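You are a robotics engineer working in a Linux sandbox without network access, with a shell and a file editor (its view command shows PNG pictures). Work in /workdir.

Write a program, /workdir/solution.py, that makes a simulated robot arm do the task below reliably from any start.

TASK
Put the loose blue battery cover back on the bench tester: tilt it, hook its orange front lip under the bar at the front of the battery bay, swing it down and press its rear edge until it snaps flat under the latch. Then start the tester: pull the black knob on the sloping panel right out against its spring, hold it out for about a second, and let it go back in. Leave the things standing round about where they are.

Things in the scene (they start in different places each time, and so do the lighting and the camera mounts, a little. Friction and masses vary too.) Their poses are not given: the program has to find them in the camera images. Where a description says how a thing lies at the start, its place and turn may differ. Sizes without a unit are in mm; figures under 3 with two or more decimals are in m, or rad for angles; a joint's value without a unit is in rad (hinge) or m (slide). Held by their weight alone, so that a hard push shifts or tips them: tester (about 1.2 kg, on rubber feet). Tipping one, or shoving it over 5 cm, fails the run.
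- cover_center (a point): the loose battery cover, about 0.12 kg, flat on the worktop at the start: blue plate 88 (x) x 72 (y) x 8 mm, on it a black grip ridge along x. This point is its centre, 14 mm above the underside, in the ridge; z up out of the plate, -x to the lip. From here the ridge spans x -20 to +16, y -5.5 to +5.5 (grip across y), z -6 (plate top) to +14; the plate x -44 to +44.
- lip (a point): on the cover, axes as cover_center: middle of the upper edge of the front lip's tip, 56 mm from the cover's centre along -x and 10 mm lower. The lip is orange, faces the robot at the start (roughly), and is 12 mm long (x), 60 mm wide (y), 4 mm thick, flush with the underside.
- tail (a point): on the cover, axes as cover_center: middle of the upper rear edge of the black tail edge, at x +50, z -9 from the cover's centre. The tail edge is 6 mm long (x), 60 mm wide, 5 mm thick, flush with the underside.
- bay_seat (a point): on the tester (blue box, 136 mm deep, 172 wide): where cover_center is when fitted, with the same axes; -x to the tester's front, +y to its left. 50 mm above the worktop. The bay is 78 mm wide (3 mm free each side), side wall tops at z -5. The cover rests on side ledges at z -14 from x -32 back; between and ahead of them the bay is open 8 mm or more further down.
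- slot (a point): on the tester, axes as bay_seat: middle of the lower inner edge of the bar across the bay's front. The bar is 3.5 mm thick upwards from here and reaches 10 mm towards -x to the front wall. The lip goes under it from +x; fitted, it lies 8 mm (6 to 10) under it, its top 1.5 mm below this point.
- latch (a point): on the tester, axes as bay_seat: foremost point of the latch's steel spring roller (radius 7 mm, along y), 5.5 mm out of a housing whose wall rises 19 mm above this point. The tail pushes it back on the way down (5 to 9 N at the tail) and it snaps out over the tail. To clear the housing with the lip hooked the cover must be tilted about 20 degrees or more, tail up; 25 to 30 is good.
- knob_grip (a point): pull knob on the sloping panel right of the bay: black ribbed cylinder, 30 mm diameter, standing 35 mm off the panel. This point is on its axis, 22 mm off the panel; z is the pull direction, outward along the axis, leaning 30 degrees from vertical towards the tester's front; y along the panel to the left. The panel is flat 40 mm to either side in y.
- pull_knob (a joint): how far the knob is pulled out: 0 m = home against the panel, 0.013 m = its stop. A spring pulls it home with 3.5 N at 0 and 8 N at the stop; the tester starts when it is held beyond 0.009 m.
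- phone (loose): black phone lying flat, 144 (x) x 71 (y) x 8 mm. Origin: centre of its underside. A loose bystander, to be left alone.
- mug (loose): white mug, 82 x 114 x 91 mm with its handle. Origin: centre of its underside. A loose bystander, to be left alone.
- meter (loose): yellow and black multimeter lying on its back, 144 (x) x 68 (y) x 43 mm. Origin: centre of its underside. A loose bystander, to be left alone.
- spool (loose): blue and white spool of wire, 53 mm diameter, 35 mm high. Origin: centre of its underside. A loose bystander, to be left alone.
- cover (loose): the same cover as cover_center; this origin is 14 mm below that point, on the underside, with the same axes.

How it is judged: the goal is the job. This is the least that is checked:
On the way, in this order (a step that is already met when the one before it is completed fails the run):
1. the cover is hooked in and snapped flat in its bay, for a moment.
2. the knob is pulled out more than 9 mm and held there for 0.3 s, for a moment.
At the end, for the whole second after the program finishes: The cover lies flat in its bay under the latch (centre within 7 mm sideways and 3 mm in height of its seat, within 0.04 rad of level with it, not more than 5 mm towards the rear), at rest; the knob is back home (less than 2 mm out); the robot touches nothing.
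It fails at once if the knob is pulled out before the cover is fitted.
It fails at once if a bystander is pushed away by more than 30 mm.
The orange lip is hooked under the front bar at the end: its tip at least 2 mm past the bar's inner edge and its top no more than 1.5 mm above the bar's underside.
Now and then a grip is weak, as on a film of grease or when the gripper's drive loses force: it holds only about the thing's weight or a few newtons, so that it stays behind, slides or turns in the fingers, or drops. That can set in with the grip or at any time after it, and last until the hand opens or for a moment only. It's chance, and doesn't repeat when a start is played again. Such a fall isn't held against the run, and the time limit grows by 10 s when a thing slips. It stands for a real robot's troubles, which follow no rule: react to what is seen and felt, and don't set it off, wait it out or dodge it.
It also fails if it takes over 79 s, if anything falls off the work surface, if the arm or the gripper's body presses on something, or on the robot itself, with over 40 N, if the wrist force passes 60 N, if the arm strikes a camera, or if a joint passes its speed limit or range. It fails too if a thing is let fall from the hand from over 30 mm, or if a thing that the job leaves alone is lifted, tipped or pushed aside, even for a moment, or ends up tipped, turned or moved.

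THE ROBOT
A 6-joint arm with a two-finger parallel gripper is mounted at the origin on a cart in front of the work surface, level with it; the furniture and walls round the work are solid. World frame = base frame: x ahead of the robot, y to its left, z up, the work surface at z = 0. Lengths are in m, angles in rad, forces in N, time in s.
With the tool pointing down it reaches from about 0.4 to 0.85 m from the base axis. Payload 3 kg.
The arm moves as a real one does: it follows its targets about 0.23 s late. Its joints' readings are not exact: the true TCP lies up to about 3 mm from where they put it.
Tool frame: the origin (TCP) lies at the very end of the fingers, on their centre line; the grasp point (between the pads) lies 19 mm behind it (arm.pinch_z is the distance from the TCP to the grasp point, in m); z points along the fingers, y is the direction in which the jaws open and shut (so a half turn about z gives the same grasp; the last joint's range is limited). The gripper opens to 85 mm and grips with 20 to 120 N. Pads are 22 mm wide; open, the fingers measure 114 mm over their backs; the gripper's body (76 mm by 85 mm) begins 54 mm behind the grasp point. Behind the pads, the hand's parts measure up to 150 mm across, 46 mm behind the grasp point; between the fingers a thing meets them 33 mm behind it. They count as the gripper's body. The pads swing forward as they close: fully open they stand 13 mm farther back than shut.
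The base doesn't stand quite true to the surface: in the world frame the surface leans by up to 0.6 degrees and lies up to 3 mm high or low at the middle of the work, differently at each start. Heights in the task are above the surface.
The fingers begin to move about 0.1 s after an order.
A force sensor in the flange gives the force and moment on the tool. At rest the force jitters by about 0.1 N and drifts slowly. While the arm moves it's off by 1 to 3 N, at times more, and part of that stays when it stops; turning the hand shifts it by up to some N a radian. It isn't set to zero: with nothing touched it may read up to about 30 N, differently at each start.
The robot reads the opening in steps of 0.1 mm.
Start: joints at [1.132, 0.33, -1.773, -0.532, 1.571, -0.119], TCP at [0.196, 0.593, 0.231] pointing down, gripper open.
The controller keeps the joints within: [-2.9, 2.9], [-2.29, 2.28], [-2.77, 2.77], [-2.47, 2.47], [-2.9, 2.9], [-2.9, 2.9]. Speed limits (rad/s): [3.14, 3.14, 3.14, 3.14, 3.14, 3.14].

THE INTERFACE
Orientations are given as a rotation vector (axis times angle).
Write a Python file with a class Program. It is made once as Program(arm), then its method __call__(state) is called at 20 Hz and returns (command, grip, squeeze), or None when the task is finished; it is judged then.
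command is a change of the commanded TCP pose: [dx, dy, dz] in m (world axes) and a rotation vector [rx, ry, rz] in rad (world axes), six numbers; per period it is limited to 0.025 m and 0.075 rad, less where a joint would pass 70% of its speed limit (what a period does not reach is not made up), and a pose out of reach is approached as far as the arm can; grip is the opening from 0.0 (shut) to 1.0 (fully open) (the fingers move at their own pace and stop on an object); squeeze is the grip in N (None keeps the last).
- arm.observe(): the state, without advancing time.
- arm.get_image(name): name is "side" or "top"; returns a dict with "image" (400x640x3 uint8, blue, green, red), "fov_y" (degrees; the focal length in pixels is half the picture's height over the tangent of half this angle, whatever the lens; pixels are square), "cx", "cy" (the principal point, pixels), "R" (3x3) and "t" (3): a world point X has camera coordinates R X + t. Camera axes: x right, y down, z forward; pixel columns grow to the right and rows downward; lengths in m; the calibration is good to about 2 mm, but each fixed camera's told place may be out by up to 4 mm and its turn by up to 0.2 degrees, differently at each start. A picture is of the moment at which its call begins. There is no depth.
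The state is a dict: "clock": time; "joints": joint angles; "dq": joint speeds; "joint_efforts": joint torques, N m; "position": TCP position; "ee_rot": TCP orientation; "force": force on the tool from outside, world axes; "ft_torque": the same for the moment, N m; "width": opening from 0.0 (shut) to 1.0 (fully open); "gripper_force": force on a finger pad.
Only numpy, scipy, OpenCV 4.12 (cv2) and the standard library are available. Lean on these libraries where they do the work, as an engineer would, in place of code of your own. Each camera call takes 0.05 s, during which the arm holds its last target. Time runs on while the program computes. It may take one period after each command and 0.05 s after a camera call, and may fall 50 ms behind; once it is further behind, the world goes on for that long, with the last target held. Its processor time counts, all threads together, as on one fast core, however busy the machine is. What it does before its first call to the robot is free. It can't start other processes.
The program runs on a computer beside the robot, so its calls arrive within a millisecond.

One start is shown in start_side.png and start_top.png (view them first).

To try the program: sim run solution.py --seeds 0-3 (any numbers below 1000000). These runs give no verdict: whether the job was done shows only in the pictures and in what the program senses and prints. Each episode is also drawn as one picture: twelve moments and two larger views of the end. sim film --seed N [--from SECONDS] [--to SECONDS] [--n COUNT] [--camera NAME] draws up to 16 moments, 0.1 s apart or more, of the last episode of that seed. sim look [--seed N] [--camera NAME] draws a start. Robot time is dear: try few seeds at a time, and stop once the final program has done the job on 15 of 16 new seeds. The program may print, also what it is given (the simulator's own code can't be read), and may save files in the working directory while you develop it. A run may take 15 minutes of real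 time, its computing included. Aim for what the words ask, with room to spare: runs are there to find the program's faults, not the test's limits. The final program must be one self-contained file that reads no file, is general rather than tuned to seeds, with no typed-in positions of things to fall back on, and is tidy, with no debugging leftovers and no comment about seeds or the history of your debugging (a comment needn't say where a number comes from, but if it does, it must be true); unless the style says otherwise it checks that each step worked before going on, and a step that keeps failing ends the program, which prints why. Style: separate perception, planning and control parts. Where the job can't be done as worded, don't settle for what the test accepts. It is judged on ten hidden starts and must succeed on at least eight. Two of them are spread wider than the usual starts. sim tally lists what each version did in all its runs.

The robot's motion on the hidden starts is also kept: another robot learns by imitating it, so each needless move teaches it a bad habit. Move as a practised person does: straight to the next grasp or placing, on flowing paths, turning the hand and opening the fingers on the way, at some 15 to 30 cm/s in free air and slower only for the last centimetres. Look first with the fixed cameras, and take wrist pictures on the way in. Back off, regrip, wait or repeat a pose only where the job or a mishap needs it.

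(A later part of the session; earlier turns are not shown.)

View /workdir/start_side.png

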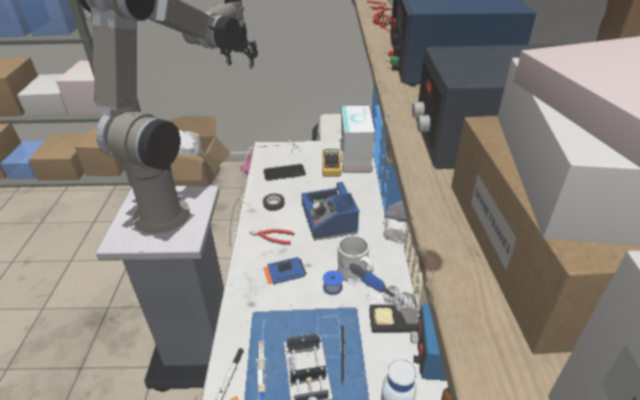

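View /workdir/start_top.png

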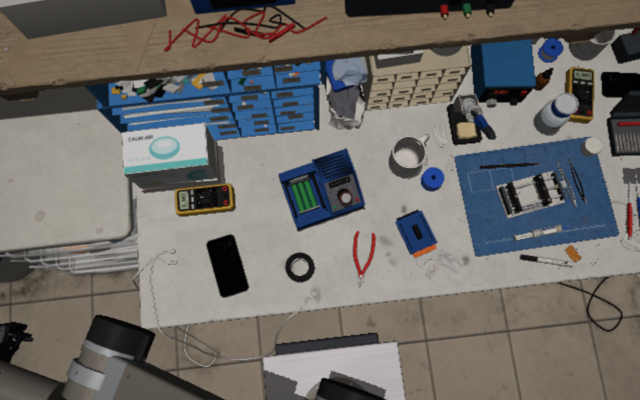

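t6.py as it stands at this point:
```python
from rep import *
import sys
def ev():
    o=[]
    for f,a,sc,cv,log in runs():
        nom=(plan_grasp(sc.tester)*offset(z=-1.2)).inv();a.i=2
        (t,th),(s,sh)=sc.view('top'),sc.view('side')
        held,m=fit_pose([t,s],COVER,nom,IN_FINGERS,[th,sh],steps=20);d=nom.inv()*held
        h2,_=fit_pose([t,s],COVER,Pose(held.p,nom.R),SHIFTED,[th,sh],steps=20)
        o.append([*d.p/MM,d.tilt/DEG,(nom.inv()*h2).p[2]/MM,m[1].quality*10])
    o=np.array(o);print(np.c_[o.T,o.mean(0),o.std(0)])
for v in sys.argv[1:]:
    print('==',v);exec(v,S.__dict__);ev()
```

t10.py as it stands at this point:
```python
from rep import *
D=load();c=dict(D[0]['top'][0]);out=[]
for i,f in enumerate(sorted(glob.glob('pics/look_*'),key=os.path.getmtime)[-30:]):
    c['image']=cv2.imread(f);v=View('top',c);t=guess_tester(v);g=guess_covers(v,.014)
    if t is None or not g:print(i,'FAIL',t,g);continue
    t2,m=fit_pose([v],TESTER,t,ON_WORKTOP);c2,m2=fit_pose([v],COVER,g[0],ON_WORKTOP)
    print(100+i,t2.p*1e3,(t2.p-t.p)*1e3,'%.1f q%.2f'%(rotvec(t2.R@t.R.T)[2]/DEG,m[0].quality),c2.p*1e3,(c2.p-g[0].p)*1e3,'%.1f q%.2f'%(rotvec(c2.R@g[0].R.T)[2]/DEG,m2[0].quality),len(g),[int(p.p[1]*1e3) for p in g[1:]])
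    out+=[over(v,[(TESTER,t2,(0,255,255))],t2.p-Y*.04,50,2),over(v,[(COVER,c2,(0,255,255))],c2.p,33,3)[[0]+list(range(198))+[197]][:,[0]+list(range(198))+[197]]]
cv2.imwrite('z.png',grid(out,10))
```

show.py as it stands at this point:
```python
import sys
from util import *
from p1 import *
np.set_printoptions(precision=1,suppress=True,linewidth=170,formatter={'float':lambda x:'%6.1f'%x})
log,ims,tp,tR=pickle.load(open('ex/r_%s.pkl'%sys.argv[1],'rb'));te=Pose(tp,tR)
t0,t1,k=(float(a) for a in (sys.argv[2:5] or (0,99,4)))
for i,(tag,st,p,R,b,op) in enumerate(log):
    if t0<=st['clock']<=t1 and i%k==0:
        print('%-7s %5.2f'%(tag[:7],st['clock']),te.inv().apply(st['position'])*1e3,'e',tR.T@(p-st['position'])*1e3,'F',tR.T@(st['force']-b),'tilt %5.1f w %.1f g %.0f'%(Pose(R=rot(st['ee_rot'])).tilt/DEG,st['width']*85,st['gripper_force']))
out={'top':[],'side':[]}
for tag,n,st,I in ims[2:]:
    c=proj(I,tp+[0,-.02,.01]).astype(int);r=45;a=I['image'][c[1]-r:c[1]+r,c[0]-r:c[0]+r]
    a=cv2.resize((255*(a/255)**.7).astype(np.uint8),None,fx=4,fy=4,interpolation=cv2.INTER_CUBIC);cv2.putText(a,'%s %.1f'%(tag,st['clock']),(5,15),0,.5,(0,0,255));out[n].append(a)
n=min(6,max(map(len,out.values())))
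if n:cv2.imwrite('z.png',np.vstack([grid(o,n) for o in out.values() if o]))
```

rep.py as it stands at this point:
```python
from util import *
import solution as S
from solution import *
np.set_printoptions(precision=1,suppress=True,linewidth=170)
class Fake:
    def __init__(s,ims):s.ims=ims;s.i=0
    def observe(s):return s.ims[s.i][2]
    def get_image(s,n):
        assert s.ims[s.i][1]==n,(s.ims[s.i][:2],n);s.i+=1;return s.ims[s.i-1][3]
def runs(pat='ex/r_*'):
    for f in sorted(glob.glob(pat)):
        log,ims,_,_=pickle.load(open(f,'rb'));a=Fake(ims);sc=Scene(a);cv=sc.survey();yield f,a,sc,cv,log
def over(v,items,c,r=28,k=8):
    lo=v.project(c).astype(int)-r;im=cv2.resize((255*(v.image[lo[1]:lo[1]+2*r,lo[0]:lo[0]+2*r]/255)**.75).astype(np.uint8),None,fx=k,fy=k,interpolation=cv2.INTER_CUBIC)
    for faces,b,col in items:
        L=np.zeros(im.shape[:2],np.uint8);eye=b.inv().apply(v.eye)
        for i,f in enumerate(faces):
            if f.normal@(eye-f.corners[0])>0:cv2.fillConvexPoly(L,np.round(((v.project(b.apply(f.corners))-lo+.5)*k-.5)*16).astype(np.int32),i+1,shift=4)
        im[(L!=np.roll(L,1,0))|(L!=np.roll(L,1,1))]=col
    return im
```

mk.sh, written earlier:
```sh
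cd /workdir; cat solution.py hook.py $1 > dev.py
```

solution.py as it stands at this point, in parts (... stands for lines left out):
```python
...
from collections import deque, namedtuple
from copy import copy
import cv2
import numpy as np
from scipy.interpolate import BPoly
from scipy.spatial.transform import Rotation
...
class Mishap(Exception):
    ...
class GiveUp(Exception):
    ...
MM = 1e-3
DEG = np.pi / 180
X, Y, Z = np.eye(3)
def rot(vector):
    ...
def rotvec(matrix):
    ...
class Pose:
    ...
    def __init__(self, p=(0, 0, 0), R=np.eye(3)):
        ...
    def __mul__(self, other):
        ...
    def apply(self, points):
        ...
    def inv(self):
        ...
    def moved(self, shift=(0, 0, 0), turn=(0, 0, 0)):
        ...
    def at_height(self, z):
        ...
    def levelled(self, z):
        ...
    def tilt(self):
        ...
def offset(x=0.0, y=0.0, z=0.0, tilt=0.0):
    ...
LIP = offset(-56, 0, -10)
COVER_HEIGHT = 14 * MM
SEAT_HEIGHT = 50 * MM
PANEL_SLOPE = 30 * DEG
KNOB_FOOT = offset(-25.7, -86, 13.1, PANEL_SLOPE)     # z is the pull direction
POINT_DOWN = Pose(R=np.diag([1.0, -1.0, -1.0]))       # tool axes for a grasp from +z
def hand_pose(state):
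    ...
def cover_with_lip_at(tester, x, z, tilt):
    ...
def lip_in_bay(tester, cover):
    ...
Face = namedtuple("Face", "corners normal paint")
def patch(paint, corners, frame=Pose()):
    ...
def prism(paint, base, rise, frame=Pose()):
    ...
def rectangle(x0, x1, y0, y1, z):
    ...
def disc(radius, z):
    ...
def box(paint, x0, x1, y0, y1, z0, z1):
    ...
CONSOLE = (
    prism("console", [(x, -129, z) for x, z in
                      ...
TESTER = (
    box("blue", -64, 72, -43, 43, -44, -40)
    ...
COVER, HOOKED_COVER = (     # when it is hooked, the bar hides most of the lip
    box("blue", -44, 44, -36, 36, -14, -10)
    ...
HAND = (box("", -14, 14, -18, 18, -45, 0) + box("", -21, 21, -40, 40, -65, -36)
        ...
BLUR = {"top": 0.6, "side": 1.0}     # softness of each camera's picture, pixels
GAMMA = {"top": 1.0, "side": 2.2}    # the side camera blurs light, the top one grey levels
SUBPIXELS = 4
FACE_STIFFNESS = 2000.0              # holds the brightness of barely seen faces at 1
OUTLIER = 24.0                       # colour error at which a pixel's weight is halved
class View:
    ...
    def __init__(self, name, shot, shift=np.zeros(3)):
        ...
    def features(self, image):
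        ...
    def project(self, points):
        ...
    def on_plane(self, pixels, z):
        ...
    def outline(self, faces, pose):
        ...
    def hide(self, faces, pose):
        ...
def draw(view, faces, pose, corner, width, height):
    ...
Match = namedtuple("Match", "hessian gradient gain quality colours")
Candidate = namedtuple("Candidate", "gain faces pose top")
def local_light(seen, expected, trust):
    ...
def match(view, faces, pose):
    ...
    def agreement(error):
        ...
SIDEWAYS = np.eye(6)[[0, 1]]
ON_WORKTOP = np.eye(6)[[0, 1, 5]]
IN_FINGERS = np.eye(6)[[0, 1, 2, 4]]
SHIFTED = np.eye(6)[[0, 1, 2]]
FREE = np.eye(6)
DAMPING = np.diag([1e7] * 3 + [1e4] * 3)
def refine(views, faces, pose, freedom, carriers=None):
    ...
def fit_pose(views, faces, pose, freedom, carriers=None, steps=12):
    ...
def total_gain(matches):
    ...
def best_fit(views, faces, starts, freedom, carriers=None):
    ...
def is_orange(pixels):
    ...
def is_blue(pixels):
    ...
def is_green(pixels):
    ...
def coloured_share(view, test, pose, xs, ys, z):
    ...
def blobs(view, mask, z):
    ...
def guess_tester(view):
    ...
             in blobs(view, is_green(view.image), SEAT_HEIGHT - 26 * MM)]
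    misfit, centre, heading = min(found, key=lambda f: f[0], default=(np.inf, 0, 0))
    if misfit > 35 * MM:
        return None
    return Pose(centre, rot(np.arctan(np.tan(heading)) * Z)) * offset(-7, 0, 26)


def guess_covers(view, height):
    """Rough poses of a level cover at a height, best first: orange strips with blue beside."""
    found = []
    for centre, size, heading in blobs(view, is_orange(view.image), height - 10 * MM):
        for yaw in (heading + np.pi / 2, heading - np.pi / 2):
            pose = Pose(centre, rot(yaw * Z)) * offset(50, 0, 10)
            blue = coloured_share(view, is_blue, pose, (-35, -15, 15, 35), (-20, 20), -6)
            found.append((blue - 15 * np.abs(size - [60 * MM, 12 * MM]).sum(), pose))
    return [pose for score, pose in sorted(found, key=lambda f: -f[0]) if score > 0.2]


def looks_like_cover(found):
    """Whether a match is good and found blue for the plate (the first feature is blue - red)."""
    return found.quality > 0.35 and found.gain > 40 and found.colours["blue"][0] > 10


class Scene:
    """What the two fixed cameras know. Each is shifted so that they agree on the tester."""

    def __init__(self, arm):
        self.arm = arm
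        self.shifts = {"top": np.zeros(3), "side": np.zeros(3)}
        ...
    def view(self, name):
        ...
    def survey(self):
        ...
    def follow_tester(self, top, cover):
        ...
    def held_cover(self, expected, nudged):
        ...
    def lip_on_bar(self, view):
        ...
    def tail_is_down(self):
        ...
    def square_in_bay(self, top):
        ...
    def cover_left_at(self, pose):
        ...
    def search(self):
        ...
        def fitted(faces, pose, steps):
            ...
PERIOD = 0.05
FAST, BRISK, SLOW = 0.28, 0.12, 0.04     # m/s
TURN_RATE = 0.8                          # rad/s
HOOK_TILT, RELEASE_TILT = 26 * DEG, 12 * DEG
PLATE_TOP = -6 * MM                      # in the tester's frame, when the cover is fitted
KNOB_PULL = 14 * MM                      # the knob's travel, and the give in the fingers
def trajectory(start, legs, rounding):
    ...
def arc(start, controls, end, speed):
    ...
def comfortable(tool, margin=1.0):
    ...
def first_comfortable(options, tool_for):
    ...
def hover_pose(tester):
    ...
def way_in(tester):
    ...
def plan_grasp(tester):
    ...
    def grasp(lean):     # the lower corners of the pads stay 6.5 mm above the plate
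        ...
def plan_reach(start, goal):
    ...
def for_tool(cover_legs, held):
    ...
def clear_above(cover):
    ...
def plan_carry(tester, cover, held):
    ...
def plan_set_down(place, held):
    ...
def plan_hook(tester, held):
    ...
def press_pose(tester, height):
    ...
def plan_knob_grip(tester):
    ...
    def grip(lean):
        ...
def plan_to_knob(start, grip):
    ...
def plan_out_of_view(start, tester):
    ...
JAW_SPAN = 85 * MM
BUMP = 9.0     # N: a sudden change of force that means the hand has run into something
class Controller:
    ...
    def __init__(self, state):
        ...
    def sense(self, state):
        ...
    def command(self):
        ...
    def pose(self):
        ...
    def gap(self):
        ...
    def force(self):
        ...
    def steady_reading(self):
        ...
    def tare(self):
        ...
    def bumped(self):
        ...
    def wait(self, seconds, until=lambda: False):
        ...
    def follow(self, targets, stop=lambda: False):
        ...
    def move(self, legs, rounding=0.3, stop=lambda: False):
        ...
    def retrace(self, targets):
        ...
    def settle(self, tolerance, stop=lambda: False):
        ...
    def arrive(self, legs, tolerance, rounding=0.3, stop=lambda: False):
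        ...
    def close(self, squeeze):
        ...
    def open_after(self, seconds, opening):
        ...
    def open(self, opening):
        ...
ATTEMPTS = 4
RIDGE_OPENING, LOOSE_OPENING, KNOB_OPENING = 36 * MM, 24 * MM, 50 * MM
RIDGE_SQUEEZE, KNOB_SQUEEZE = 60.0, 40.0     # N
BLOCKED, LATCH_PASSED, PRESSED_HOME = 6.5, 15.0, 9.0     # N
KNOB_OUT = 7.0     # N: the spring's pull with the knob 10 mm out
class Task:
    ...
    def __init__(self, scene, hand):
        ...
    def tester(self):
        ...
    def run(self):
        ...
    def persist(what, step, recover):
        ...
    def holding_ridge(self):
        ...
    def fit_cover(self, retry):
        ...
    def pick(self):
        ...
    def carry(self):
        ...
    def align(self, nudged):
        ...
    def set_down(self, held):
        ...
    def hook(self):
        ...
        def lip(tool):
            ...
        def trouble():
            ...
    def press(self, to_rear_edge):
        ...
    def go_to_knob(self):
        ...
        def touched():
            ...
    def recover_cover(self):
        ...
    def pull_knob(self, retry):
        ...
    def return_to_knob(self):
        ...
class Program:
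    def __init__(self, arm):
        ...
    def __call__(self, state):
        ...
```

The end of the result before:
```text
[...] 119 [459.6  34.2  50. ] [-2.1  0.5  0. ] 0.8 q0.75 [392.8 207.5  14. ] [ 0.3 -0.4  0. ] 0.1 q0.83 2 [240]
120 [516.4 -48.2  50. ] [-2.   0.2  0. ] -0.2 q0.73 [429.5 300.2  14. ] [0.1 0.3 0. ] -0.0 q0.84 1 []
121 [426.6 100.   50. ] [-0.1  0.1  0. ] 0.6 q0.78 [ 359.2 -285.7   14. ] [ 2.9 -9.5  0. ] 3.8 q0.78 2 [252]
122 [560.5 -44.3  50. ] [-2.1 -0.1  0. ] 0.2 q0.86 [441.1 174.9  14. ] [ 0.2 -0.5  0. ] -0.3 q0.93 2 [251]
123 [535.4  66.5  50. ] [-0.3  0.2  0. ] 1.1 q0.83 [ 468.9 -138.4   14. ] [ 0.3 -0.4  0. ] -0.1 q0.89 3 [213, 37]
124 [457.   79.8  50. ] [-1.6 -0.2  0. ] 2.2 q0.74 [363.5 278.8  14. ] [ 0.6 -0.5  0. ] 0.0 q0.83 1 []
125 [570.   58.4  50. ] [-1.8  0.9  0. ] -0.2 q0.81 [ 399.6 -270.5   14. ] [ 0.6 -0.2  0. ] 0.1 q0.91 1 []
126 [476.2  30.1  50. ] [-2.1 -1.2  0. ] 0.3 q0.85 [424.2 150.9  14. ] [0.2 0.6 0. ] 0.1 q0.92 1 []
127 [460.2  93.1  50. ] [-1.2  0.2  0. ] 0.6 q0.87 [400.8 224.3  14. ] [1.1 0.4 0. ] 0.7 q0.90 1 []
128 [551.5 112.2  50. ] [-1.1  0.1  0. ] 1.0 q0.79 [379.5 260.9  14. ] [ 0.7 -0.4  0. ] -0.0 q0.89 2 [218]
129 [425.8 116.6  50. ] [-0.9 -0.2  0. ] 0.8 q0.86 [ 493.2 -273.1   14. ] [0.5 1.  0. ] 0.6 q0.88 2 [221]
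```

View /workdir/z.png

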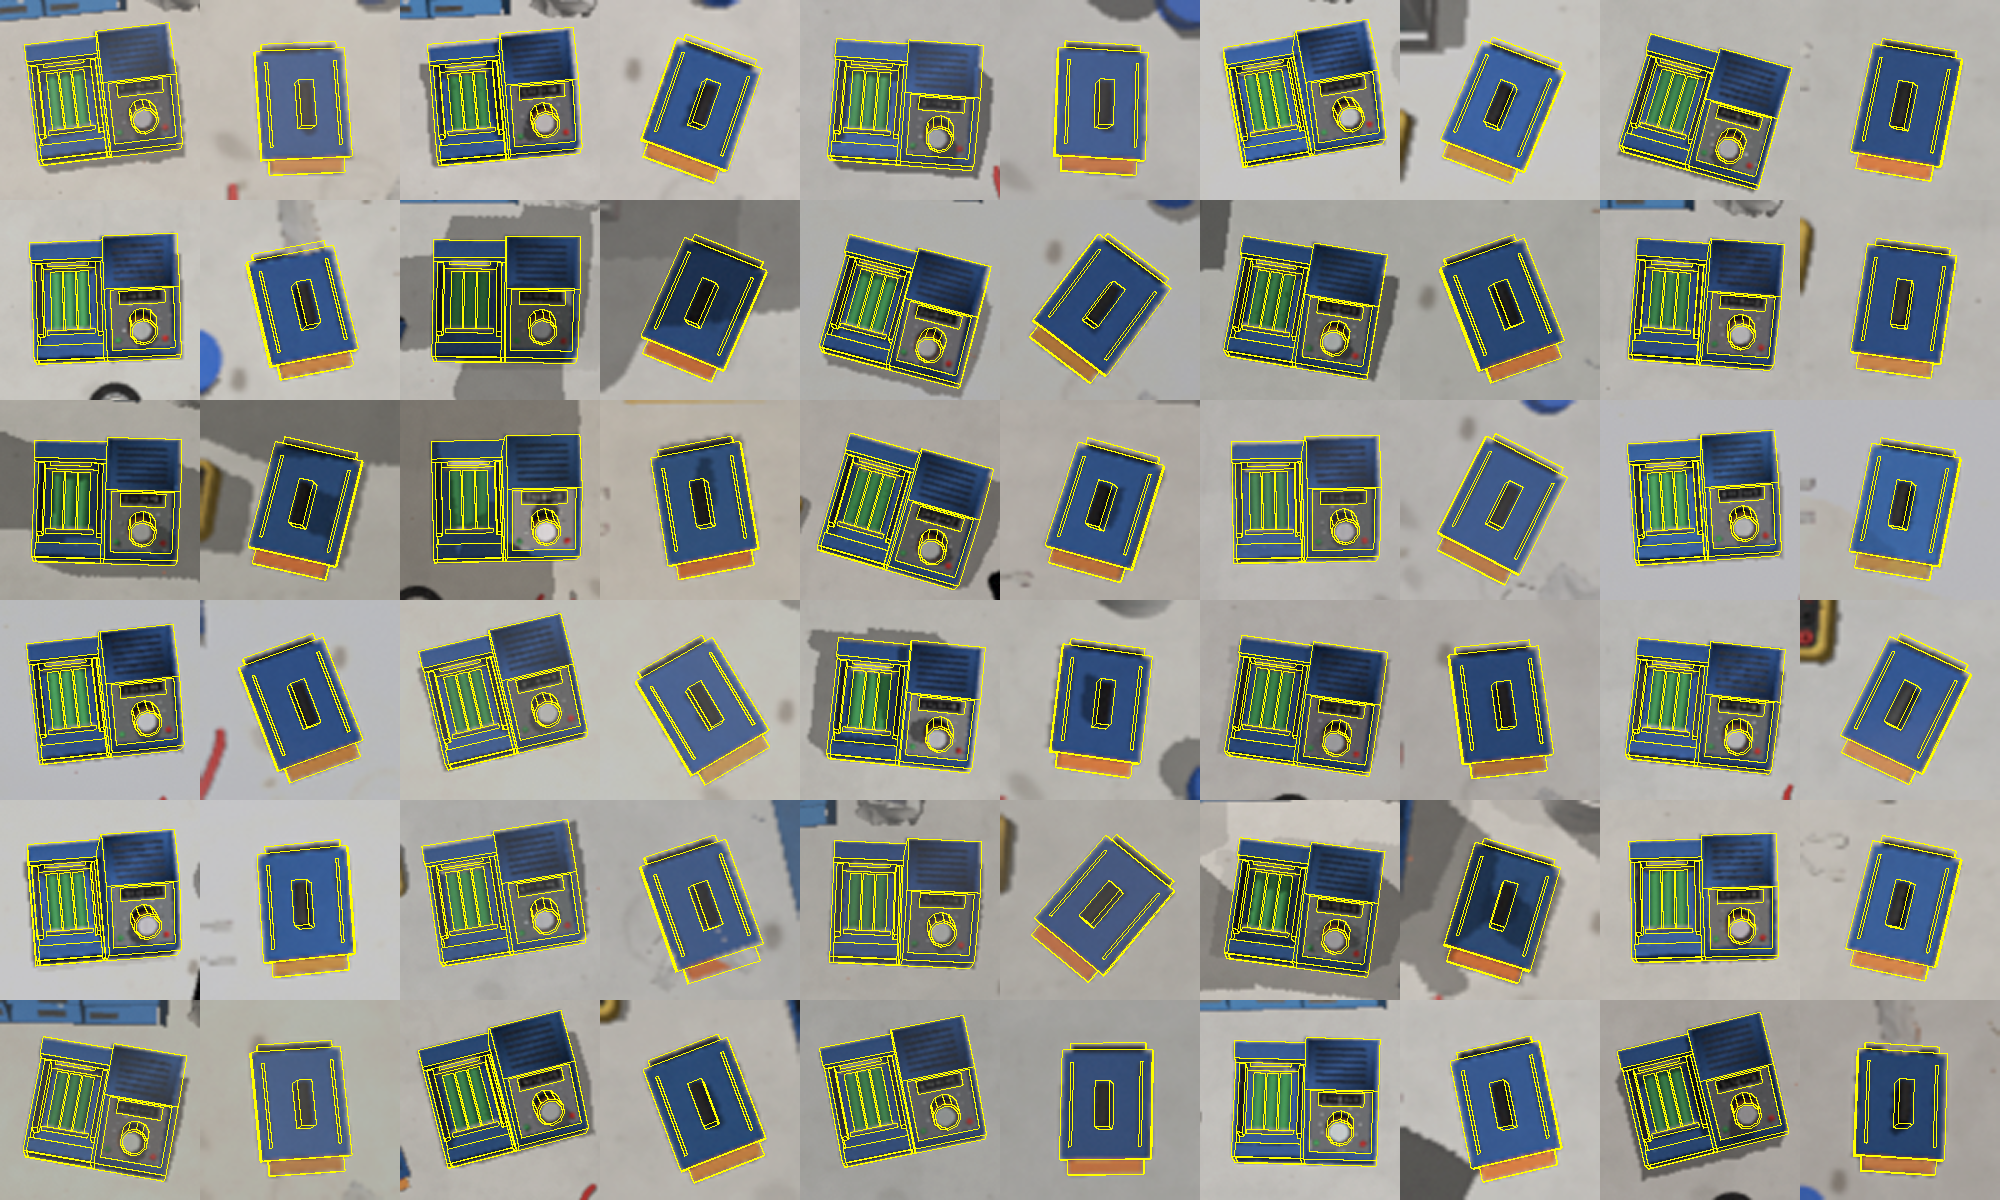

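```bash
cd /workdir; export OMP_NUM_THREADS=1; python3 t6.py "H0=HAND[:18];mk=lambda a,b,f:H0+prism('',disc(a,-190),(0,0,105))+prism('',disc(b,-290),(0,0,100))+(box('',-200,0,-f,f,-265,-190) if f else []);HAND=mk(44,44,40)" "HAND=mk(44,44,0)" "HAND=mk(44,40,45)" "HAND=mk(47,42,45)"
```

```text
== H0=HAND[:18];mk=lambda a,b,f:H0+prism('',disc(a,-190),(0,0,105))+prism('',disc(b,-290),(0,0,100))+(box('',-200,0,-f,f,-265,-190) if f else []);HAND=mk(44,44,40)
[[-0.1 -4.   1.2 -1.5 -0.4 -1.6  0.7 -5.8 -0.3 -1.3  2.1]
 [ 2.7  3.3  3.5  3.   0.2  4.  -2.6  4.8 -0.3  2.1  2.3]
 [-0.3  0.3  0.1  0.6  0.7  0.9 -0.9  2.2  0.5  0.5  0.8]
 [ 5.2  1.5  1.2  2.8  2.4  0.3  3.   0.3  0.4  1.9  1.5]
 [ 0.2  0.5  0.2  1.   0.6  1.  -0.9  2.1  0.6  0.6  0.7]
 [ 9.1  8.9  9.3  9.   9.5  9.1  9.   9.   9.   9.1  0.2]]
== HAND=mk(44,44,0)
[[-1.2 -4.   1.2 -1.5 -0.4 -1.6  0.7 -5.8 -0.3 -1.4  2.1]
 [ 3.6  3.3  3.5  3.   0.2  4.  -2.6  4.8 -0.3  2.2  2.3]
 [-1.   0.3  0.1  0.6  0.7  0.9 -0.9  2.2  0.5  0.4  0.9]
 [ 4.7  1.5  1.2  3.1  2.4  0.3  3.   0.3  0.4  1.9  1.5]
 [-0.5  0.5  0.2  1.   0.6  1.  -0.9  2.1  0.6  0.5  0.8]
 [ 9.   8.9  9.3  9.   9.5  9.1  9.   9.   9.   9.1  0.2]]
== HAND=mk(44,40,45)
[[-0.1 -4.   1.2 -1.5 -0.4 -1.6  0.7 -5.8 -0.3 -1.3  2.1]
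 [ 2.4  3.3  3.5  2.8  0.2  4.  -2.6  4.8 -0.3  2.   2.3]
 [-0.1  0.3  0.1  0.6  0.7  0.9 -0.9  2.2  0.5  0.5  0.8]
 [ 5.1  1.5  1.2  2.8  2.4  0.3  3.   0.3  0.4  1.9  1.5]
 [ 0.3  0.5  0.2  1.1  0.7  1.  -0.9  2.1  0.6  0.6  0.7]
 [ 9.1  8.9  9.3  9.   9.5  9.1  9.   9.   9.   9.1  0.2]]
== HAND=mk(47,42,45)
[[-0.  -4.   1.2 -1.5 -0.5 -1.7  0.7 -5.8 -0.3 -1.3  2.2]
 [ 2.5  3.2  3.5  3.   0.3  4.  -2.6  4.8 -0.3  2.1  2.3]
 [-0.1  0.3  0.1  0.5  0.6  1.  -0.9  2.2  0.4  0.5  0.8]
 [ 5.1  1.5  1.1  2.7  2.3  0.3  3.   0.3  0.4  1.9  1.5]
 [ 0.3  0.5  0.2  0.9  0.6  0.8 -0.9  2.1  0.6  0.6  0.7]
 [ 9.1  8.9  9.3  9.   9.5  9.1  9.   9.   9.   9.1  0.2]]
```

```bash
cd /workdir; python3 - <<'E'
s=open('p1.py').read()
i=s.index("def guess_covers")
s=s[:i]+'''def guess_covers(view, height):
    """Rough poses of a level cover at a height, best first.

    They come from orange strips with blue beside them and, in case the lip is hidden, from
    blue patches of the plate's size, the lip taken to face the robot.
    """
    found = []
    for centre, size, heading in blobs(view, is_orange(view.image), height - 10 * MM):
        for yaw in (heading + np.pi / 2, heading - np.pi / 2):
            pose = Pose(centre, rot(yaw * Z)) * offset(50, 0, 10)
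            blue = coloured_share(view, is_blue, pose, (-35, -15, 15, 35), (-20, 20), -6)
            found.append((blue - 15 * np.abs(size - [60 * MM, 12 * MM]).sum(), pose))
    for centre, size, heading in blobs(view, is_blue(view.image), height - 6 * MM):
        pose = Pose(centre + 6 * MM * Z, rot(np.arctan(np.tan(heading)) * Z))
        found.append((0.7 - 15 * np.abs(size - [90 * MM, 76 * MM]).sum(), pose))
    return [pose for score, pose in sorted(found, key=lambda f: -f[0]) if score > 0.2]
'''
open('p1.py','w').write(s)
E
cat p1.py p2.py > solution.py; export OMP_NUM_THREADS=1; python3 t10.py | cut -c1-170 | head -30
cat > inj.py <<'E'
# fault injection: the fingers are opened behind the program's back, and it is told they shut on nothing
_PLAN={'0.00783':('carry',.30),'0.01823':('carry',1.55),'0.02058':('carry',1.2),'-0.01259':('hook',.95),'0.04285':('pull_knob',1.2),'0.00124':('hook',.2),'0.01422':('carry',1.85),'0.02049':('carry',1.0)}
_Q=Program
class Program(_Q):
    t0=None;on=False;used=False
    def __call__(s,st):
        if s.on and s.t1+.15<st['clock'] and _T[0]!='pull_knob': st=dict(st,width=0.,gripper_force=0.)
        r=super().__call__(st)
        if r is None:return r
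        tag,dt=_PLAN.get('%.5f'%_IM[0][3]['t'][0],('',0))
        if _T[0]==tag and s.t0 is None:s.t0=st['clock']
        if s.t0 and not s.used and st['clock']>=s.t0+dt:s.on=s.used=True;s.t1=st['clock'];print('INJECT',tag,st['clock'],st['position'])
        if s.on and r[1]>0:s.on=False
        return (r[0],(34 if tag=='pull_knob' else 16)/85,r[2]) if s.on else r
_s=Scene.search
def search(s):
    c,h=_s(s);d=s.tester.inv()*c;print('  search',h,d.p/MM,rotvec(d.R)/DEG);return c,h
Scene.search=search
E
sh mk.sh inj.py; sim run dev.py --seeds 1,2,5,6,10,11
```

```text
100 [530.4  69.   50. ] [-0.1  0.   0. ] 0.4 q0.78 [ 408.  -211.9   14. ] [ 0.2 -0.1  0. ] -0.7 q0.86 3 [-210, 248]
101 [528.3  29.6  50. ] [-0.5  0.5  0. ] 1.0 q0.71 [ 406.7 -264.4   14. ] [0.7 0.5 0. ] 0.7 q0.80 2 [-264]
102 [469.8  43.1  50. ] [-0.5  0.6  0. ] -0.5 q0.76 [ 434.2 -260.6   14. ] [ 0.6 -0.2  0. ] -0.2 q0.88 3 [-259, -719]
103 [498.4 -22.9  50. ] [-0.9  0.1  0. ] -0.7 q0.71 [492.3 169.   14. ] [ 0.4 -0.1  0. ] 0.2 q0.80 2 [169]
104 [523.7  58.1  50. ] [-1.7  1.4  0. ] 0.7 q0.82 [398.2 253.   14. ] [0.7 0.1 0. ] -0.2 q0.90 3 [252, 160]
105 [448.5  87.4  50. ] [-1.8  0.   0. ] 1.1 q0.75 [ 514.3 -290.2   14. ] [0.3 0.2 0. ] -0.0 q0.82 2 [-289]
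106 [514.8  39.2  50. ] [-1.7  0.7  0. ] -1.4 q0.87 [474.1 165.8  14. ] [ 0.4 -0.4  0. ] -0.5 q0.91 4 [165, 227, -560]
107 [511.7  77.7  50. ] [-0.2  1.   0. ] 0.9 q0.77 [ 367.3 -262.5   14. ] [ 0.  -0.8  0. ] -0.3 q0.89 3 [-261, 172]
108 [522.3  94.   50. ] [-1.8  0.8  0. ] 0.8 q0.83 [ 408.4 -293.7   14. ] [0.6 0.  0. ] -0.0 q0.89 3 [-292, 155]
109 [515.9 -13.2  50. ] [-1.6  0.3  0. ] 0.1 q0.83 [419.  122.3  14. ] [0.5 0.4 0. ] -0.2 q0.90 3 [122, 199]
110 [506.6  43.4  50. ] [-0.2  0.6  0. ] -0.4 q0.83 [454.8 206.   14. ] [ 0.5 -1.3  0. ] -0.4 q0.88 3 [205, 194]
111 [442.6 -19.1  50. ] [-2.3  0.6  0. ] -1.2 q0.83 [404.5 250.   14. ] [ 1.  -0.6  0. ] -0.5 q0.92 3 [249, -632]
112 [478.6 -49.2  50. ] [-1.   0.3  0. ] 1.1 q0.80 [464.3 262.7  14. ] [ 0.5 -0.9  0. ] 0.1 q0.85 2 [262]
113 [490.5 -17.5  50. ] [-0.8  0.2  0. ] -4.1 q0.77 [ 377.  -239.3   14. ] [ 0.1 -0.5  0. ] 0.0 q0.84 3 [-238, 281]
114 [474.3  43.1  50. ] [-1.5 -0.3  0. ] -0.4 q0.76 [398.9 261.3  14. ] [ 0.  -1.6  0. ] -0.9 q0.84 2 [261]
115 [480.8  17.8  50. ] [-2.1 -0.1  0. ] -0.9 q0.79 [ 376.6 -194.    14. ] [ 0.3 -0.2  0. ] -0.1 q0.87 2 [-193]
116 [499.6  96.8  50. ] [-2.  -0.2  0. ] 0.3 q0.83 [ 429.7 -134.1   14. ] [0.2 0.2 0. ] -0.1 q0.91 3 [-133, -679]
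117 [496.5  18.6  50. ] [0.2 0.6 0. ] -1.3 q0.74 [ 432.2 -238.5   14. ] [1.  0.5 0. ] -0.2 q0.85 2 [-238]
118 [452.5  73.1  50. ] [-0.4  0.4  0. ] -0.4 q0.80 [ 384.4 -252.6   14. ] [0.7 0.1 0. ] -0.3 q0.85 2 [-251]
119 [459.6  34.2  50. ] [-2.1  0.5  0. ] 0.8 q0.75 [392.8 207.5  14. ] [ 0.3 -0.4  0. ] 0.1 q0.83 3 [207, 240]
120 [516.4 -48.2  50. ] [-2.   0.2  0. ] -0.2 q0.73 [429.5 300.2  14. ] [0.1 0.3 0. ] -0.0 q0.84 2 [299]
121 [426.6 100.   50. ] [-0.1  0.1  0. ] 0.6 q0.78 [ 359.3 -285.6   14. ] [ 0.4 -0.8  0. ] -4.0 q0.78 3 [-276, 252]
122 [560.5 -44.3  50. ] [-2.1 -0.1  0. ] 0.2 q0.86 [441.1 174.9  14. ] [ 0.2 -0.5  0. ] -0.3 q0.93 3 [174, 251]
123 [535.4  66.5  50. ] [-0.3  0.2  0. ] 1.1 q0.83 [ 468.9 -138.4   14. ] [ 0.3 -0.4  0. ] -0.1 q0.89 4 [-138, 213, 37]
124 [457.   79.8  50. ] [-1.6 -0.2  0. ] 2.2 q0.74 [363.5 278.8  14. ] [ 0.6 -0.5  0. ] 0.0 q0.83 2 [278]
125 [570.   58.4  50. ] [-1.8  0.9  0. ] -0.2 q0.81 [ 399.6 -270.5   14. ] [ 0.6 -0.2  0. ] 0.1 q0.91 2 [-269]
126 [476.2  30.1  50. ] [-2.1 -1.2  0. ] 0.3 q0.85 [424.2 150.9  14. ] [0.2 0.6 0. ] 0.1 q0.92 2 [151]
127 [460.2  93.1  50. ] [-1.2  0.2  0. ] 0.6 q0.87 [400.8 224.3  14. ] [1.1 0.4 0. ] 0.7 q0.90 2 [223]
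128 [551.5 112.2  50. ] [-1.1  0.1  0. ] 1.0 q0.79 [379.5 260.9  14. ] [ 0.7 -0.4  0. ] -0.0 q0.89 3 [260, 218]
129 [425.8 116.6  50. ] [-0.9 -0.2  0. ] 0.8 q0.86 [ 493.2 -273.1   14. ] [0.5 1.  0. ] 0.6 q0.88 3 [-272, 221]
seed 1: ran (22.19 s, 0.09 s of it while the program computed)
  peaks (forces smoothed over 0.04 s; joint_speed as a share of its limit): {'wrist_N': 16.04, 'joint_speed': 0.41}
  printed:
     pick 0.0-4.9 tester [501.42 -15.73  50.  ] 13 cover [ 451.6  -227.55   14.  ] lean 3
    INJECT carry 5.1917 [ 0.45 -0.23  0.02]
    Attempt 1 to fit the cover: the cover slipped out of the fingers.
     pick 5.6-7.0 tester [501.42 -15.73  50.  ] 13 cover [ 450.2  -222.43   14.  ] lean 3
      fit held [-1.19  4.12  0.71] 0.5 [(219, 0.96), (433, 0.91)]
     align 9.2-9.4 drift [ 1.36 -4.09  0.05]
     hook 9.4-13.0 Fmax [1.27 0.76 1.97] Fmin [-0.59 -2.17 -0.72]
     press 13.0-15.6 drift [ 1.36 -4.09 -1.12]
     pull_knob 17.3-20.1 pull 8.9 (pre-tare 9.2)
    Done: the cover is fitted and the knob was pulled.
    key 0.00783
seed 2: ran (28.57 s, 0.92 s of it while the program computed)
  peaks (forces smoothed over 0.04 s; joint_speed as a share of its limit): {'wrist_N': 11.92, 'joint_speed': 0.54}
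  printed:
     pick 0.0-5.0 tester [527.68  48.34  50.  ] -12 cover [ 472.81 -277.29   14.  ] lean 3
    INJECT carry 6.575 [ 0.49 -0.21  0.14]
    Attempt 1 to fit the cover: the cover slipped out of the fingers.
      search False [  -5.62 -196.69  -36.  ] [0.   0.   2.08]
     pick 9.2-13.4 tester [527.68  48.34  50.  ] -12 cover [ 481.69 -142.81   14.  ] lean 3
      fit held [-1.22  4.05 -0.08] 1.6 [(269, 0.95), (301, 0.89)]
     align 15.6-15.8 drift [ 0.68 -4.29  0.98]
     hook 15.8-19.4 Fmax [1.11 1.12 1.21] Fmin [-0.48 -0.92 -0.71]
     press 19.4-22.0 drift [ 0.68 -4.29 -0.66]
     pull_knob 23.7-26.5 pull 8.1 (pre-tare 9.5)
    Done: the cover is fitted and the knob was pulled.
    key 0.01823
seed 5: ran (25.75 s, 1.0 s of it while the program computed)
  peaks (forces smoothed over 0.04 s; joint_speed as a share of its limit): {'wrist_N': 12.95, 'joint_speed': 0.42}
  printed:
     pick 0.0-4.4 tester [485.79 -37.78  50.  ] -7 cover [443.93 195.94  14.  ] lean 6
    INJECT carry 5.5917 [0.44 0.19 0.12]
    Attempt 1 to fit the cover: the cover slipped out of the fingers.
      search False [-61.14 167.48 -36.  ] [  0.     0.   -47.56]
     pick 7.5-11.2 tester [485.79 -37.78  50.  ] -7 cover [444.58 135.93  14.  ] lean 6
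      fit held [-0.21  1.2   4.2 ] 1.3 [(242, 0.92), (329, 0.86)]
     align 13.7-13.8 drift [ 1.98 -1.23 -3.  ]
     hook 13.8-16.9 Fmax [ 1.61  1.07 15.75] Fmin [-4.65 -1.34 -0.7 ]
     press 16.9-19.1 drift [ 1.98 -1.23 -1.82]
     pull_knob 20.9-23.6 pull 7.9 (pre-tare 8.7)
    Done: the cover is fitted and the knob was pulled.
    key 0.02058
seed 6: ran (38.64 s, 0.14 s of it while the program computed)
  peaks (forces smoothed over 0.04 s; joint_speed as a share of its limit): {'wrist_N': 47.47, 'joint_speed': 0.48}
  printed:
     pick 0.0-4.0 tester [557.35 -37.64  50.  ] -4 cover [515.38 169.38  14.  ] lean 3
      fit held [ 1.47  3.51 -0.06] 1.3 [(290, 0.96), (413, 0.93)]
     align 6.2-6.4 drift [-1.48 -3.52 -0.72]
    INJECT hook 7.4 [ 0.56 -0.04  0.09]
     hook 6.4-7.6 Fmax [1.34 0.48 1.5 ] Fmin [-0.66 -0.91 -0.99]
    Attempt 1 to fit the cover: the cover slipped out of the fingers.
      search True [-3.25 -0.    4.64] [-0. -9.  0.]
     press 9.8-12.2 drift [-1.48 -3.52 -0.72]
    Attempt 2 to fit the cover: the cover did not go flat under the latch.
      search True [-3.25 -0.    4.64] [-0. -9.  0.]
     pick 14.4-17.1 tester [557.35 -37.64  50.  ] -4 cover [554.09 -37.51  54.64] lean 3
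      fit held [8.37 3.42 7.04] 12.4 [(381, 0.98), (380, 0.94)]
     align 19.4-22.8 drift [-1.48 -3.52 -0.72]
    Attempt 3 to fit the cover: the cover had turned in the fingers.
     pick 22.8-24.2 tester [557.35 -37.64  50.  ] -4 cover [516.95 171.2   14.  ] lean 3
      fit held [0.67 3.37 0.08] 1.3 [(290, 0.96), (408, 0.93)]
     align 26.5-26.7 drift [-0.59 -3.36 -0.61]
     hook 26.7-29.9 Fmax [1.45 1.25 2.03] Fmin [-1.17 -1.34 -1.04]
     press 29.9-32.1 drift [-0.59 -3.36  1.15]
     pull_knob 33.8-36.5 pull 8.5 (pre-tare 9.7)
    Done: the cover is fitted and the knob was pulled.
    key -0.01259
seed 10: ran (22.55 s)
  peaks (forces smoothed over 0.04 s; joint_speed as a share of its limit): {'wrist_N': 12.54, 'joint_speed': 0.51}
  printed:
     pick 0.0-4.8 tester [509.35 -21.85  50.  ] -10 cover [ 472.03 -233.46   14.  ] lean 4
      fit held [-5.47  4.75  1.94] 0.3 [(240, 0.94), (358, 0.9)]
     align 7.2-7.4 drift [ 4.   -4.75  0.72]
     hook 7.4-10.8 Fmax [0.84 1.61 3.87] Fmin [-3.03 -0.99 -0.69]
     press 10.8-13.2 drift [ 4.   -4.75  0.49]
    INJECT pull_knob 16.15 [ 0.46 -0.11  0.08]
     pull_knob 14.9-16.6 pull 6.3 (pre-tare 6.7)
    Attempt 1 to pull the knob: the knob slipped in the fingers.
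     pull_knob 17.4-20.4 pull 8.1 (pre-tare 7.7)
    Done: the cover is fitted and the knob was pulled.
    key 0.04285
seed 11: ran (26.37 s, 0.87 s of it while the program computed)
  peaks (forces smoothed over 0.04 s; joint_speed as a share of its limit): {'wrist_N': 14.32, 'joint_speed': 0.6}
  printed:
     pick 0.0-4.2 tester [516.45 126.2   50.  ] -13 cover [395.14 242.72  14.  ] lean 3
      fit held [-0.75  0.21  0.44] 2.5 [(264, 0.95), (248, 0.95)]
     align 6.3-6.5 drift [ 0.6  -0.3  -0.11]
    INJECT hook 6.675 [0.53 0.12 0.15]
     hook 6.5-6.9 Fmax [0.3  1.56 1.53] Fmin [-1.04  0.27 -0.51]
    Attempt 1 to fit the cover: the cover slipped out of the fingers.
      search False [ 7.49  0.28 12.67] [  2.98 -25.97  -3.07]
     pick 8.7-12.2 tester [516.45 126.2   50.  ] -13 cover [523.86 124.96  62.69] lean 3
      fit held [-0.41 -0.28 -0.28] -0.3 [(288, 0.95), (260, 0.96)]
     align 13.3-13.5 drift [0.34 0.25 0.43]
     hook 13.5-16.6 Fmax [4.05 0.83 1.87] Fmin [-1.12 -1.09 -3.17]
     press 16.6-19.5 drift [ 0.34  0.25 -3.21]
     pull_knob 21.2-24.3 pull 7.5 (pre-tare 8.4)
    Done: the cover is fitted and the knob was pulled.
    key 0.00124
seed 1 drawn, picture: /workdir/pics/film_40_1.png
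seed 2 drawn, picture: /workdir/pics/film_40_2.png
seed 5 drawn, picture: /workdir/pics/film_40_5.png
seed 6 drawn, picture: /workdir/pics/film_40_6.png
seed 10 drawn, picture: /workdir/pics/film_40_10.png
seed 11 drawn, picture: /workdir/pics/film_40_11.png
6 run
```

```bash
cd /workdir; python3 show.py -0.01259 11.3 12.6 1; cat > t11.py <<'E'
from rep import *
for f,a,sc,cv,log in runs():
    o=(sc.tester*KNOB_FOOT).R[:,2];L=[l for l in log if l[0]=='pull_knob']
    k=[i for i in range(1,len(L)) if L[i][5]>0 and L[i-1][5]==0]
    if not k:continue
    k=k[-1];F=np.array([l[1]['force']@o for l in L]);P=np.array([l[1]['position']@o for l in L]);j=max(i for i in range(k) if L[i][5]==0 and (i==0 or L[i-1][5]>0))
    print(f,'pull %.1f'%(F[k+4:k+7].mean()-np.median(F[k-20:k])),'travel %.1f'%((P[k]-P[j+4])*1e3),'w %.1f'%(L[k-1][1]['width']*85),(F[k+4:k+7].mean()-F[k-34:k:3]))
f='ex/r_-0.01259.pkl'
for f,a,sc,cv,log in runs(f):
  for i in (4,6):
    a.i=i;t,_=sc.view('top');s,_=sc.view('side');s.hide(CONSOLE,sc.tester)
    c,(m,)=fit_pose([t],HOOKED_COVER,sc.tester*offset(-3),SIDEWAYS,steps=6);print((sc.tester.inv()*c).p/MM,m.quality,m.gain,[int(match(s,HOOKED_COVER,cover_with_lip_at(sc.tester,x,z,tl*DEG)).gain) for x, z, tl in ((-57, -10, 0), (-57.5, -14, 9.5), (-47, -18, 21),(-52,-18,21),(-56,-18,17))])
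E
python3 t11.py
```

View /workdir/z.png

```text
press   11.30 [   5.7   25.4  150.8] e [  18.6  -27.5  -69.9] F [  -0.4   -1.0    0.5] tilt   0.0 w 24.0 g 0
press   11.35 [  10.8   19.3  140.1] e [  14.3  -22.3  -72.0] F [   0.7   -0.2    0.1] tilt   0.1 w 24.0 g 0
press   11.40 [  15.9   14.2  129.5] e [   9.4  -17.5  -72.0] F [   0.3   -0.1    0.6] tilt   0.2 w 24.0 g 0
press   11.45 [  21.1    9.9  119.0] e [   4.4  -13.4  -69.7] F [   1.4   -0.0    1.5] tilt   0.4 w 24.0 g 0
press   11.50 [  24.6    6.6  107.4] e [   0.9  -10.1  -64.6] F [   1.2   -0.2    1.1] tilt   0.5 w 24.0 g 0
press   11.55 [  26.6    4.2   95.2] e [  -1.0   -7.7  -58.3] F [   0.6   -0.2    0.4] tilt   0.5 w 24.0 g 0
press   11.60 [  27.8    2.5   83.7] e [  -2.3   -6.1  -52.7] F [   0.4   -0.6   -0.4] tilt   0.5 w 24.0 g 0
press   11.65 [  28.6    1.4   73.5] e [  -3.1   -4.9  -47.4] F [   0.7   -0.7   -0.1] tilt   0.5 w 24.0 g 0
press   11.70 [  29.1    0.6   64.6] e [  -3.6   -4.2  -42.1] F [   1.0    0.1    0.5] tilt   0.5 w 24.0 g 0
press   11.75 [  29.5    0.1   56.6] e [  -3.9   -3.7  -36.8] F [   1.0   -0.6    0.3] tilt   0.5 w 24.0 g 0
press   11.80 [  29.7   -0.2   49.6] e [  -4.2   -3.3  -31.8] F [   0.4   -0.5    0.6] tilt   0.5 w 24.0 g 0
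press   11.85 [  29.8   -0.4   43.5] e [  -4.3   -3.1  -27.7] F [   1.4   -0.0    0.3] tilt   0.5 w 24.0 g 0
press   11.90 [  29.8   -0.5   38.4] e [  -4.3   -3.0  -24.5] F [  -0.2    0.1    0.7] tilt   0.5 w 24.0 g 0
press   11.95 [  29.6   -0.8   33.8] e [  -4.1   -2.7  -21.3] F [   0.4   -0.7   -0.3] tilt   0.5 w 24.0 g 0
press   12.00 [  29.1   -1.2   29.3] e [  -3.5   -2.4  -17.7] F [  -0.2   -0.2    0.4] tilt   0.5 w 24.0 g 0
press   12.05 [  28.4   -1.6   25.2] e [  -2.8   -1.9  -13.9] F [  -0.0   -0.3    0.2] tilt   0.4 w 24.0 g 0
press   12.10 [  27.8   -2.0   21.8] e [  -2.2   -1.5  -10.5] F [  -0.2   -0.5   -0.3] tilt   0.3 w 24.0 g 0
recover 12.15 [  28.0   -2.2   19.9] e [   0.0    0.0    0.0] F [  -9.4    1.8   19.8] tilt   0.4 w 24.0 g 17
recover 12.20 [  28.9   -2.2   19.6] e [  -0.9    0.0    0.3] F [ -15.1    3.2   35.6] tilt   0.6 w 24.0 g 25
recover 12.25 [  29.5   -2.2   19.6] e [  -1.4    0.0    0.3] F [ -14.4    3.1   35.1] tilt   0.7 w 24.0 g 24
recover 12.30 [  29.4   -2.2   19.5] e [  -1.4    0.0    0.4] F [ -11.1    1.5   20.9] tilt   0.7 w 29.6 g 17
recover 12.35 [  29.3   -2.2   19.5] e [  -1.3    0.0    0.6] F [  -7.8    1.2   10.5] tilt   0.7 w 35.4 g 11
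recover 12.40 [  29.4   -2.2   19.5] e [  -1.4    0.0    1.2] F [  -4.1   -0.1   12.4] tilt   0.7 w 35.8 g 11
recover 12.45 [  29.4   -2.2   19.5] e [  -1.4    0.0    2.7] F [  -3.5   -0.3   12.5] tilt   0.7 w 35.8 g 11
recover 12.50 [  29.4   -2.2   19.5] e [  -1.4    0.0    5.6] F [  -3.3   -0.2   12.5] tilt   0.7 w 35.8 g 11
recover 12.55 [  29.4   -2.2   19.6] e [  -1.3    0.0   10.0] F [  -1.8   -0.4   10.4] tilt   0.7 w 35.8 g 10
recover 12.60 [  29.1   -2.2   19.8] e [  -1.0   -0.0   15.9] F [   4.0   -0.5    2.4] tilt   0.6 w 35.9 g 6
ex/r_-0.00739.pkl pull 8.8 travel 13.9 w 28.5 [-6.3  4.7  6.3  7.4  8.6  8.7  8.7  9.   8.8  8.8  8.9  8.7]
ex/r_-0.00978.pkl pull 8.2 travel 13.7 w 28.5 [-8.4 -8.6  4.3  7.1  7.3  8.   7.9  8.1  8.3  8.3  8.4  8.4]
ex/r_-0.01259.pkl pull 8.5 travel 13.7 w 28.5 [-7.1 -6.4  5.3  7.3  7.7  8.2  8.5  8.5  8.8  8.6  8.3  8.2]
ex/r_-0.01479.pkl pull 8.1 travel 13.9 w 28.5 [-10.1   4.1   6.1   6.5   7.8   7.7   7.9   7.8   8.    8.1   8.1   7.6]
ex/r_0.00124.pkl pull 7.8 travel 13.8 w 28.4 [4.4 6.3 7.8 8.  7.8 7.9 8.  8.  7.7 7.9 7.6 8.1]
ex/r_0.00783.pkl pull 8.8 travel 13.5 w 28.5 [-7.2  3.7  5.3  6.9  8.2  9.2  8.5  8.8  8.7  9.   8.7  8.6]
ex/r_0.01422.pkl pull 8.1 travel 13.8 w 28.4 [-10.6  -5.    5.7   6.4   7.7   8.3   7.9   8.2   8.3   8.    8.2   7.9]
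ex/r_0.01823.pkl pull 8.3 travel 13.7 w 28.5 [-9.8 -8.8  5.1  6.4  8.5  9.2  9.4  8.   8.3  8.3  8.1  8.4]
ex/r_0.02058.pkl pull 8.0 travel 13.8 w 28.5 [-9.2  3.9  5.3  7.   8.5  8.2  7.9  7.9  8.   8.   8.2  8. ]
ex/r_0.04285.pkl pull 8.1 travel 13.9 w 28.5 [6.  8.1 8.7 8.5 8.5 8.5 8.  7.9 8.2 8.3 8.2 8.3]
ex/r_0.04315.pkl pull 7.7 travel 13.8 w 28.5 [-7.  -3.5  5.2  7.3  7.9  8.3  7.9  7.8  7.7  7.4  7.7  7.7]
[1.1 0.  0. ] 0.7456868 587.00934 [50, 67, 208, 147, 101]
[ 1.2 -0.8  0. ] 0.74477094 582.9269 [47, 67, 206, 141, 99]
```

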